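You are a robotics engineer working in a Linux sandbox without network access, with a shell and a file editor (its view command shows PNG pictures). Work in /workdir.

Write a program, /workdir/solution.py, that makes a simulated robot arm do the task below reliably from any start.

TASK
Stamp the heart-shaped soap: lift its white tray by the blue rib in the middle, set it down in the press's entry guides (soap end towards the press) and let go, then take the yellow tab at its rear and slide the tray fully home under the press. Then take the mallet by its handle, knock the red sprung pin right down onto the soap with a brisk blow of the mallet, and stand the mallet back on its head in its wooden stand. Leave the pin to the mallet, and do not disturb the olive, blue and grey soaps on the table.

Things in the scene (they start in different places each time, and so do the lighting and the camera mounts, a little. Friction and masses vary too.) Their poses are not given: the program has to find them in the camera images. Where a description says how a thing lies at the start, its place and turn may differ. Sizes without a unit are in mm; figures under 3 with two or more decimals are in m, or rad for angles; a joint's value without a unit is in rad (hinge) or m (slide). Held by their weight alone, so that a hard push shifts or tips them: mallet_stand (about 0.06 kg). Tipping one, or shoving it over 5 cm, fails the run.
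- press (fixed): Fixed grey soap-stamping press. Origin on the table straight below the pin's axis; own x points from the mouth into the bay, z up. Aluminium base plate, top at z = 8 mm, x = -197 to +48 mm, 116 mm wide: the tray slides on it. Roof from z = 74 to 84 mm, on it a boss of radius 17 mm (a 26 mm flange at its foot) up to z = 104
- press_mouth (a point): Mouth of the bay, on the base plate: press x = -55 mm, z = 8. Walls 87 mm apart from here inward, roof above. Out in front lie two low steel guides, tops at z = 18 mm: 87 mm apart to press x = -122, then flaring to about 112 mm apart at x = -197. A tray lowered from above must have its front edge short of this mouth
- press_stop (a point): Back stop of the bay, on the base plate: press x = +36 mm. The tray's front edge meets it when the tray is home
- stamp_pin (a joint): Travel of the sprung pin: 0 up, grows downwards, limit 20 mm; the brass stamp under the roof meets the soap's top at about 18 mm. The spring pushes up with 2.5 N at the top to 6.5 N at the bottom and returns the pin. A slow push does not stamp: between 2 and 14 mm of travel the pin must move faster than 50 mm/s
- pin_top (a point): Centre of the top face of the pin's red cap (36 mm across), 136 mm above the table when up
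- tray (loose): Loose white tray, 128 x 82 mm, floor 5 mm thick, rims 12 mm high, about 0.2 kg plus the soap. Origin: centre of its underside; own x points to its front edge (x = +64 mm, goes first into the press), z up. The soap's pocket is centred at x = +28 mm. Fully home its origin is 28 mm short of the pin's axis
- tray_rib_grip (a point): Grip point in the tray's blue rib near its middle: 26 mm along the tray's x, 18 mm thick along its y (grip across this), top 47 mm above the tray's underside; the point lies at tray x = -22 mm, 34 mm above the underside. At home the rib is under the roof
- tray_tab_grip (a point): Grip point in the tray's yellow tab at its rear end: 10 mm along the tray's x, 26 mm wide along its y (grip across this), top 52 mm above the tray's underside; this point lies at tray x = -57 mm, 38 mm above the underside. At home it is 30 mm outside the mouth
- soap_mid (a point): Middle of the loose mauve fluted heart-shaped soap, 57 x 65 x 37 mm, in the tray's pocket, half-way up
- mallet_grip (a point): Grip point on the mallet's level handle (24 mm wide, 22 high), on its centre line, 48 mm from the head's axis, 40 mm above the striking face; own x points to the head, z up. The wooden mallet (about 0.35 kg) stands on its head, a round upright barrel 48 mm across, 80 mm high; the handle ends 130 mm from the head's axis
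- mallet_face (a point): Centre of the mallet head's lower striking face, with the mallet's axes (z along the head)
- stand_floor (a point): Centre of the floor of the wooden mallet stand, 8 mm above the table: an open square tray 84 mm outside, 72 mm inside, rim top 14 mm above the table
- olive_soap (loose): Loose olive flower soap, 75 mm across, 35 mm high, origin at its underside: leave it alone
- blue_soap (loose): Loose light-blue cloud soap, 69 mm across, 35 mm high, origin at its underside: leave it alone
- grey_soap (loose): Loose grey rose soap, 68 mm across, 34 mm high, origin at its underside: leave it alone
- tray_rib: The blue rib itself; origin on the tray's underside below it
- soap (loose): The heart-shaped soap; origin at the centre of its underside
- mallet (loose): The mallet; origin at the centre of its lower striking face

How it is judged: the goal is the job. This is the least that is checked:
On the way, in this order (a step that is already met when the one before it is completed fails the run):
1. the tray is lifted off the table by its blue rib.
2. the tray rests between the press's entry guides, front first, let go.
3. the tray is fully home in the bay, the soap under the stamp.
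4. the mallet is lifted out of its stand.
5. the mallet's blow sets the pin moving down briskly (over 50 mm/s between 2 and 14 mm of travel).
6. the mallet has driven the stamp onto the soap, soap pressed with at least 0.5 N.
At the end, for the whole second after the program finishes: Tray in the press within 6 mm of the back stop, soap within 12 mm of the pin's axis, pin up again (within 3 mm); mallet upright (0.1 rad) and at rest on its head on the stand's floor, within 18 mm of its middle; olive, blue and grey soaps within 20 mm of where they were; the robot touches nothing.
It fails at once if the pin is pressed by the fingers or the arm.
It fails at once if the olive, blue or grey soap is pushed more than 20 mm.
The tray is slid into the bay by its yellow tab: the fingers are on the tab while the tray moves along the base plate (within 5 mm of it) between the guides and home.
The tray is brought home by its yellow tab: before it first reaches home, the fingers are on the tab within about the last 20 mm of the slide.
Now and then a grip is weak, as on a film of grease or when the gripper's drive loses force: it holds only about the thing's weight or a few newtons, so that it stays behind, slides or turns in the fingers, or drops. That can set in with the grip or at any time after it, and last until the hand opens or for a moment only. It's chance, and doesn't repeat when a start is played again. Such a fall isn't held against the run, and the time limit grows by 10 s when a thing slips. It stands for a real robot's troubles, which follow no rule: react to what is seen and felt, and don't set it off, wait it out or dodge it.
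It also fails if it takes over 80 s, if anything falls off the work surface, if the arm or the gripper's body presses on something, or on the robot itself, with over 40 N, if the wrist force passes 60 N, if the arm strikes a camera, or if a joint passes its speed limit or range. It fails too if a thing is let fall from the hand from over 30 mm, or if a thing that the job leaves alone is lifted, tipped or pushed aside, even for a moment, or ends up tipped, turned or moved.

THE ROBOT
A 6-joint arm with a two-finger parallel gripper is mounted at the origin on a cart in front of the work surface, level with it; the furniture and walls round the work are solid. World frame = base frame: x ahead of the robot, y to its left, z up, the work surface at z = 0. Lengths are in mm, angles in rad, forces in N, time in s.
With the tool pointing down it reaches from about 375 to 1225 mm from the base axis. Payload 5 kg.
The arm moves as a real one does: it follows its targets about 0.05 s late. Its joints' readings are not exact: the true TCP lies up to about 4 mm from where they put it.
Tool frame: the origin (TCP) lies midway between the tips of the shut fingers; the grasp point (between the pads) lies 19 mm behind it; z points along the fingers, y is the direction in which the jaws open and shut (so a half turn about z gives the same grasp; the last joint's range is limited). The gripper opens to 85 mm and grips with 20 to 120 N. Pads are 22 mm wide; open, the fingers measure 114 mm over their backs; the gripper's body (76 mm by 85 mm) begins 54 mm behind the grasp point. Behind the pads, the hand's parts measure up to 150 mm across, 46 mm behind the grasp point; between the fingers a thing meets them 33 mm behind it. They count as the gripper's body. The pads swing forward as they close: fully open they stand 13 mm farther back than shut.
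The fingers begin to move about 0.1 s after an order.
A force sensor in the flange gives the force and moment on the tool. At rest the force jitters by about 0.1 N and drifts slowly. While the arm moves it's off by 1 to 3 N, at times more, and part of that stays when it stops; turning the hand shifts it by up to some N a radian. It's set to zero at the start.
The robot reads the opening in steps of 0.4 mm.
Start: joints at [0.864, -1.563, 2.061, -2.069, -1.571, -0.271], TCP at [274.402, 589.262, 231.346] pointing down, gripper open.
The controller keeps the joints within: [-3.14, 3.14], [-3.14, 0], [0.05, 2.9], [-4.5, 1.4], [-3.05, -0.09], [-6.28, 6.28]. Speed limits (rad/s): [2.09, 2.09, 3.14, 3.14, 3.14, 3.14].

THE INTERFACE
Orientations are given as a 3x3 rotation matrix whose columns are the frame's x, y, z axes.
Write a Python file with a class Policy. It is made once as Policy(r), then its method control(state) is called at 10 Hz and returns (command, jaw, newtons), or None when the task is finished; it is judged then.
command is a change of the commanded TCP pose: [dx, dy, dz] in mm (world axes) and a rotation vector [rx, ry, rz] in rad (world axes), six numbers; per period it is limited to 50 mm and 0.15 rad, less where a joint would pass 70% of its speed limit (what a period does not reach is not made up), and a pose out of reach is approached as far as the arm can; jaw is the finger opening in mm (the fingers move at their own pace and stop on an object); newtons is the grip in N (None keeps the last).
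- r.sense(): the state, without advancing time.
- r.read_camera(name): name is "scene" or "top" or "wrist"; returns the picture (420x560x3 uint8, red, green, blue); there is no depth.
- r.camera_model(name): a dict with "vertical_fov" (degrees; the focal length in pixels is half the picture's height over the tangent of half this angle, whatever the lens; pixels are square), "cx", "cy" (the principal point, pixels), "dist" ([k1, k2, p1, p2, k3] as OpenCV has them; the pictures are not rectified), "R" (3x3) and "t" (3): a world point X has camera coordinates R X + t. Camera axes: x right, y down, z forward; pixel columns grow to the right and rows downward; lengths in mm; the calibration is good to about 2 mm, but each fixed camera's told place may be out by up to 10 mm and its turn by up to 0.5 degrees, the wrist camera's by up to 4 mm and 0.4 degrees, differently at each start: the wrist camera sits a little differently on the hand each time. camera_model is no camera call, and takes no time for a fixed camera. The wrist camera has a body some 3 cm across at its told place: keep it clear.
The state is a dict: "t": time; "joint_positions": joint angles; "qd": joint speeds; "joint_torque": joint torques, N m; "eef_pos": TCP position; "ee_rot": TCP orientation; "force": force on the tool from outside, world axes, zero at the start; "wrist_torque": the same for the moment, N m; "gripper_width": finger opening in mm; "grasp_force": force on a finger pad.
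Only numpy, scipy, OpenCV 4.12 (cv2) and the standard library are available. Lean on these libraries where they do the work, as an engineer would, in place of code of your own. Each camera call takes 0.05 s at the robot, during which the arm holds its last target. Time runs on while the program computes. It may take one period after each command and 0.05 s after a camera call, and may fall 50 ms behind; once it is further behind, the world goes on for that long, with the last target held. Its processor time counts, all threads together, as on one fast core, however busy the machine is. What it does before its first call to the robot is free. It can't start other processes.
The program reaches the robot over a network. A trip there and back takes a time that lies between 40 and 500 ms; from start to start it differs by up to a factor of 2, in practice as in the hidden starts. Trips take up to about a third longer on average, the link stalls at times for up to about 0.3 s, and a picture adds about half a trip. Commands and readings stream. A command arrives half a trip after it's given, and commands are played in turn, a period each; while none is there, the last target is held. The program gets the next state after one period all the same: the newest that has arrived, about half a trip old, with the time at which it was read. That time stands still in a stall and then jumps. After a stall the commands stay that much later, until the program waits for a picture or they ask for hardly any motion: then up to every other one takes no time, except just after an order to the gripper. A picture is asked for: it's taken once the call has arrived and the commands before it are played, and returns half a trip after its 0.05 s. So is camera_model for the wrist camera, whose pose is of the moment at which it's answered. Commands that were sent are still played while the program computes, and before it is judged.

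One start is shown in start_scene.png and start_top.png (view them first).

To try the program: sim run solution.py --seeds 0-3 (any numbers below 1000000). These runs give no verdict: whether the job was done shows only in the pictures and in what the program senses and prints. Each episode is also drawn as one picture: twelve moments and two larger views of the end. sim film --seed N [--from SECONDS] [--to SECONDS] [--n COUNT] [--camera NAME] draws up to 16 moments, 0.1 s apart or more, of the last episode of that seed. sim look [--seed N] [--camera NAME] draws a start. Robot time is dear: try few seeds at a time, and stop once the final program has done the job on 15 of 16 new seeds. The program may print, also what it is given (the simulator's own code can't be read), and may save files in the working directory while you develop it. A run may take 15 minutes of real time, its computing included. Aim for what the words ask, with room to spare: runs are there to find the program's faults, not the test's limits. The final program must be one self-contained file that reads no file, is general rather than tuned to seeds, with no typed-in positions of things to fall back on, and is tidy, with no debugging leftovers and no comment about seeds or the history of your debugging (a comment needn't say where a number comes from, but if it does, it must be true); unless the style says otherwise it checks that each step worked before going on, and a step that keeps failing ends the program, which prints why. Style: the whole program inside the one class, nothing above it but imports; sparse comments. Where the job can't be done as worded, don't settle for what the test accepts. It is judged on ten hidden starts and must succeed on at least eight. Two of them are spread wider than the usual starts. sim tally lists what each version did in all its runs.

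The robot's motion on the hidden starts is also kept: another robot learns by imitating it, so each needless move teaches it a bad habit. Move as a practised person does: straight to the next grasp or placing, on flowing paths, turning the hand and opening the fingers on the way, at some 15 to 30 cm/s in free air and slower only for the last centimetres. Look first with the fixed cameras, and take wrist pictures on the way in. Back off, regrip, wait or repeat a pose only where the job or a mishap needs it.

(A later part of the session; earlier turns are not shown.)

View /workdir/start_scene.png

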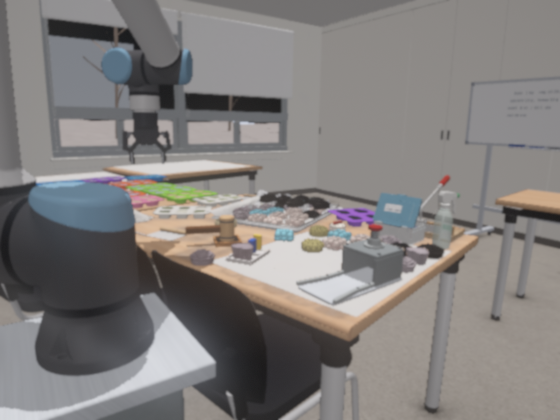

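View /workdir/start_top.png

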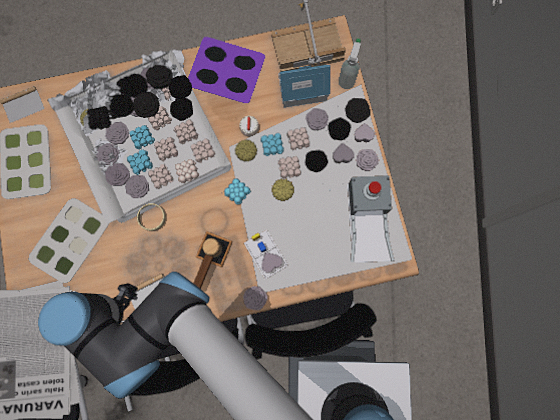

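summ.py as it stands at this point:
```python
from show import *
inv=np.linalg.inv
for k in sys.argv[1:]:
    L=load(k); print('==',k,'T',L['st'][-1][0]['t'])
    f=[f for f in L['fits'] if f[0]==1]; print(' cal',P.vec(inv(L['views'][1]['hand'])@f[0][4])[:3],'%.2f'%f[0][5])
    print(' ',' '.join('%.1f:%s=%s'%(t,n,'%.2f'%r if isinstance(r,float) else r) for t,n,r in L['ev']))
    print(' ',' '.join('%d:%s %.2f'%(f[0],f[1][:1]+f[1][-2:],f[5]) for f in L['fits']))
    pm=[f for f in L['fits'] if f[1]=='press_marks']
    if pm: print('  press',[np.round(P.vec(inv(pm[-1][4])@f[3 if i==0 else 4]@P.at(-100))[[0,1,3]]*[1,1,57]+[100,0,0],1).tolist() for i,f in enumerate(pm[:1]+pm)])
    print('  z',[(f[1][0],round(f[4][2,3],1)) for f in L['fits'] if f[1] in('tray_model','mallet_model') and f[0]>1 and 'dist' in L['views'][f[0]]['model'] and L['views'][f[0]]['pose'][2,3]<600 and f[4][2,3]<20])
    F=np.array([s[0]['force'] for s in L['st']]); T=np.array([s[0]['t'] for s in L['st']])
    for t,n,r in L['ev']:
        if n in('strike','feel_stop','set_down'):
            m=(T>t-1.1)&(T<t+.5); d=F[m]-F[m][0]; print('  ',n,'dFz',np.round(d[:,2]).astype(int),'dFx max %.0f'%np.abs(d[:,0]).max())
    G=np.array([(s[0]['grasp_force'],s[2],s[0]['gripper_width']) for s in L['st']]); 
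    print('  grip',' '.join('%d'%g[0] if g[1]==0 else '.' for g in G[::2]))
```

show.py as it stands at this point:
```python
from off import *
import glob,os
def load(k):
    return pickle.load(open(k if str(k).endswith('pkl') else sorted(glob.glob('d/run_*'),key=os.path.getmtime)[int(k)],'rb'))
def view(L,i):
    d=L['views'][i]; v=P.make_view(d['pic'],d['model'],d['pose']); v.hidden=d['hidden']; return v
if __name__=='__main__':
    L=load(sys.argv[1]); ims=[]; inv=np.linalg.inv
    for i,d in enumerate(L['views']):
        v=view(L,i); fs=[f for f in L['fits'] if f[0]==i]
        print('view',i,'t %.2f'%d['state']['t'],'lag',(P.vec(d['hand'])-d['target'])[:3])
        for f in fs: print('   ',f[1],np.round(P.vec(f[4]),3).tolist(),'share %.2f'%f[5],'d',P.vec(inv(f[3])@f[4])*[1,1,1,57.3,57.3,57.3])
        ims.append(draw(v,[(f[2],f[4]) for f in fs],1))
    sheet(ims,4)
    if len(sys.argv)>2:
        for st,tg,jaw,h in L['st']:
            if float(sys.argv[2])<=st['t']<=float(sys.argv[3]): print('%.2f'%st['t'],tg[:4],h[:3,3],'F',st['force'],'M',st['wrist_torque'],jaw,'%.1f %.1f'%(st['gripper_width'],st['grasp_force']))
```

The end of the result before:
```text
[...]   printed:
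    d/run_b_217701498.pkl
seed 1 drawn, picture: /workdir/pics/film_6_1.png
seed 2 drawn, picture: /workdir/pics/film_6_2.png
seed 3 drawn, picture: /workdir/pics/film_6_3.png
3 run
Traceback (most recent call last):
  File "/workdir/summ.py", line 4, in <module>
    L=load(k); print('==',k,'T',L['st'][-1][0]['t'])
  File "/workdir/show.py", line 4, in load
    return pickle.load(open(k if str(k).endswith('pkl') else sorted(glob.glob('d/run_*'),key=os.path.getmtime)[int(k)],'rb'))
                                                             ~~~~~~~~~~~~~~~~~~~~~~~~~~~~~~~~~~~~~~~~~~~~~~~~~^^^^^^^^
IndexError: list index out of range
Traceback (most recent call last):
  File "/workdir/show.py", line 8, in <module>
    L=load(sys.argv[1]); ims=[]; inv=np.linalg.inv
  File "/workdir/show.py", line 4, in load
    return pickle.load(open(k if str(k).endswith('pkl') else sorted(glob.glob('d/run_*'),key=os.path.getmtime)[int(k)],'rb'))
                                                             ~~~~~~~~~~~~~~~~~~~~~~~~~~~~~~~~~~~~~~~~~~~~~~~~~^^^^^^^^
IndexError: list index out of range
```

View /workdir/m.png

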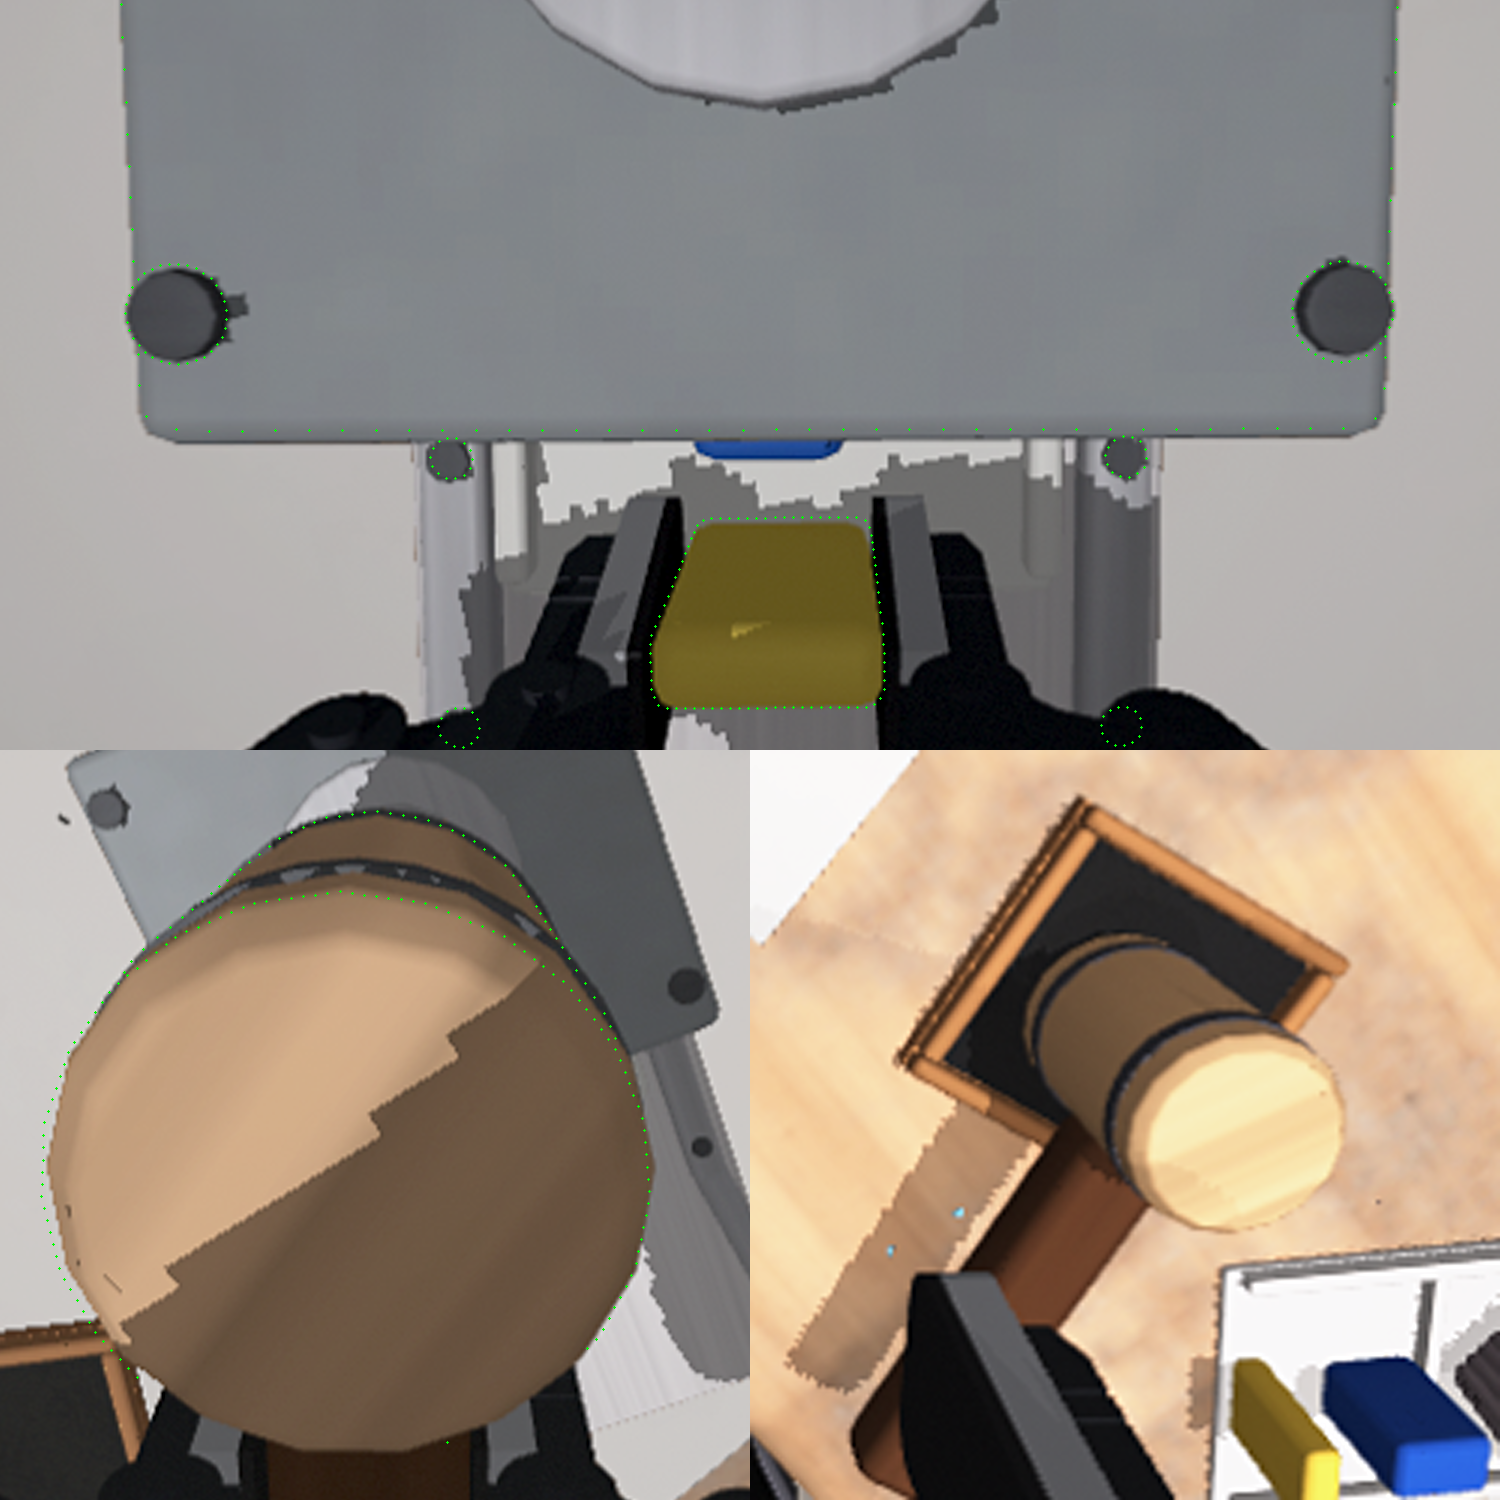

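```bash
cd /workdir; sed -i 's|time.time_ns() // 10\*\*6 % 10\*\*9|int(r.camera_model("top")["cx"]*1e4) % 10**5|' devtail.txt; python3 summ.py -1; python3 show.py -1 
```

View /workdir/m.png

View /workdir/pics/film_6_2.png

```text
== -1 T 25.3083
 cal [-2.98 -0.94  1.94] 0.90
  4.2:take=True 7.3:in_hand=(False, [0.0, 0.0, 0.0, 0.0, 0.0, 0.0]) 7.3:locate_press=True 8.3:set_down=True 9.4:locate_press=True 9.4:load_tray=True 11.6:locate_press=True 11.6:gap_to_stop=4.02 13.5:feel_stop=False 13.7:locate_press=True 13.7:gap_to_stop=0.54 13.9:slide_tray=True 17.4:take=True 19.6:carry_mallet=True 19.9:in_hand=(False, [0.0, 0.0, 0.0, 0.0, 0.0, 0.0]) 21.1:strike=None 23.2:carry_mallet=True 23.4:in_hand=(False, [0.0, 0.0, 0.0, 0.0, 0.0, 0.0]) 24.2:set_down=True 24.5:use_mallet=False 25.5:use_mallet=True
  0:tel 0.79 0:pel 0.88 1:?? 0.90 2:tel 0.90 3:tel 0.79 3:pel 0.85 3:pks 0.89 4:pel 0.67 4:pks 1.00 4:tel 0.77 5:mel 0.65 5:mel 0.94 6:pel 0.69 6:pks 0.58 6:?? 0.57 7:pel 0.55 7:pks 0.52 7:?? 0.60 8:mel 0.93 8:sel 0.88 9:mel 0.51 9:mel 0.86 9:mel 0.81 9:mel 0.80 10:mel 0.81 11:mel 0.91 11:sel 0.84
  press [[-1.0, 0.2, 0.4], [-1.0, 0.4, 0.2], [-0.6, 0.3, 0.2], [-0.0, -0.1, 0.6], [0.0, -0.0, -0.0]]
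  z [('t', np.float64(-4.6)), ('t', np.float64(3.4)), ('m', np.float64(2.7)), ('m', np.float64(3.8))]
   set_down dFz [ 0  2  0  0  0  1  1  0  9 27  8  3  3] dFx max 4
   feel_stop dFz [ 0  0  0  0  0  0  0  0  0  0  0  0 -1] dFx max 2
   strike dFz [ 0  2  1  0 14 30 20  7  4  0  1  2  1  0] dFx max 4
   set_down dFz [ 0 -1 -1  0  0 -1 -1 -2 -2 -1 -2 -1  2  2] dFx max 1
  grip . . . . . . . . . . . . . . . 0 0 34 34 34 34 34 34 34 34 34 34 34 34 34 34 34 34 34 34 34 . . . . 0 0 25 24 24 24 24 24 24 24 24 24 24 25 25 25 25 25 . . . . . . . . . . . . . . 0 0 68 69 70 70 70 70 70 70 70 70 71 71 71 71 77 73 72 72 72 72 72 72 72 72 72 72 72 72 72 72 72 . . . . . .
view 0 t 0.23 lag [0.01 0.   0.01]
    tray_model [513.418, 482.127, 0.0, -1.224, 0.0, 0.0] share 0.79 d [-2.12  2.06  0.    1.1   0.    0.  ]
    press_model [621.738, -13.58, 0.0, -0.156, 0.0, 0.0] share 0.88 d [ 0.67 -0.55  0.   -0.58  0.    0.  ]
view 1 t 0.60 lag [ 0. -0.  0.]
    ? [273.993, 586.163, 252.286, 1.135, -0.0, -0.0] share 0.90 d [ 0.02  0.06 -0.06 -0.03 -0.   -0.02]
view 2 t 2.95 lag [ 0.1  -0.08 -0.12]
    tray_model [500.426, 477.813, -4.59, -1.238, 0.0, 0.0] share 0.90 d [-0.34  0.04 -4.59  1.51  0.    0.  ]
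view 3 t 7.33 lag [-0.44  0.12 -0.47]
    tray_model [470.469, 31.987, 42.001, -0.156, 0.033, -0.005] share 0.79 d [-0.84 -0.25 -2.91 -0.    1.85 -0.32]
    press_model [612.521, -11.097, -4.59, -0.16, 0.0, 0.0] share 0.85 d [ 0.67 -0.7   0.   -0.26  0.    0.  ]
    press_marks [612.47, -11.23, -4.59, -0.164, 0.0, 0.0] share 0.89 d [-0.03 -0.14  0.   -0.21  0.    0.  ]
view 4 t 9.38 lag [-0.33  0.12 -0.15]
    press_model [613.066, -11.013, -4.59, -0.166, 0.0, 0.0] share 0.67 d [-0.45 -1.09  0.   -0.31  0.    0.  ]
    press_marks [612.91, -11.385, -4.59, -0.164, 0.0, 0.0] share 1.00 d [-0.09 -0.39  0.    0.08  0.    0.  ]
    tray_model [481.134, 10.637, 3.359, -0.156, 0.0, 0.0] share 0.77 d [-0.71  0.11 -0.05  0.46  0.    0.  ]
view 5 t 9.77 lag [ 0.    0.01 -0.  ]
    mallet_model [368.806, 310.583, 8.0, 3.057, 0.0, 0.0] share 0.65 d [-1.58 -0.36  0.    0.82  0.    0.  ]
    mallet_model [519.589, 293.678, 8.0, -0.168, 0.0, 0.0] share 0.94 d [-3.86 -2.41  0.   -1.69  0.    0.  ]
view 6 t 11.55 lag [-0.03  0.02 -0.09]
    press_model [613.192, -11.331, -4.59, -0.161, 0.0, 0.0] share 0.69 d [ 0.27 -0.17  0.    0.02  0.    0.  ]
    press_marks [613.509, -11.259, -4.59, -0.158, 0.0, 0.0] share 0.58 d [0.3  0.12 0.   0.18 0.   0.  ]
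    ? [581.893, -6.181, 3.91, -0.164, 0.0, 0.0] share 0.57 d [ 0.24 -0.03 -0.   -0.    0.    0.  ]
view 7 t 13.70 lag [-0.18  0.06 -0.11]
    press_model [613.135, -12.075, -4.59, -0.164, 0.0, 0.0] share 0.55 d [-0.24 -0.33  0.   -0.05  0.    0.  ]
    press_marks [613.369, -12.154, -4.59, -0.168, 0.0, 0.0] share 0.52 d [ 0.24 -0.04  0.   -0.2   0.    0.  ]
    ? [585.342, -6.712, 3.91, -0.164, 0.0, 0.0] share 0.60 d [ 0.07 -0.03  0.   -0.    0.    0.  ]
view 8 t 16.01 lag [0.02 0.18 0.05]
    mallet_model [507.152, 292.458, 2.739, -0.19, 0.0, 0.0] share 0.93 d [ 0.03 -2.   -0.67 -1.22  0.    0.  ]
    stand_model [505.302, 294.219, -4.59, -0.139, 0.0, 0.0] share 0.88 d [ 0.94  1.32  0.   -0.85  0.    0.  ]
view 9 t 19.88 lag [-0.18 -0.16 -0.35]
    mallet_model [613.214, -12.726, 163.228, -0.195, -0.0, -0.005] share 0.51 d [ 0.14 -0.39 -2.8  -0.28 -0.07 -0.29]
    mallet_model [612.718, -12.666, 162.02, -0.193, 0.043, -0.003] share 0.86 d [-2.36 -0.42 -0.01 -0.18  2.41 -0.2 ]
    mallet_model [608.106, -11.491, 162.095, -0.196, 0.113, -0.001] share 0.81 d [-0.94 -0.14  0.57 -0.34  0.7  -0.02]
    mallet_model [607.84, -11.482, 162.084, -0.197, 0.116, -0.002] share 0.80 d [ 6.51 -0.18  1.4  -0.42 -4.83 -0.03]
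view 10 t 23.42 lag [-0.48 -0.14 -0.57]
    mallet_model [506.255, 293.379, 53.478, -0.19, -0.025, -0.004] share 0.81 d [ 1.59 -0.39  0.7  -0.03 -1.48 -0.19]
view 11 t 25.53 lag [0.16 0.07 0.33]
    mallet_model [507.607, 293.477, 3.813, -0.195, 0.0, 0.0] share 0.91 d [-0.17 -0.29  0.4  -0.28  0.    0.  ]
    stand_model [504.117, 293.61, -4.59, -0.142, 0.0, 0.0] share 0.84 d [-1.1  -0.75  0.   -0.99  0.    0.  ]
```

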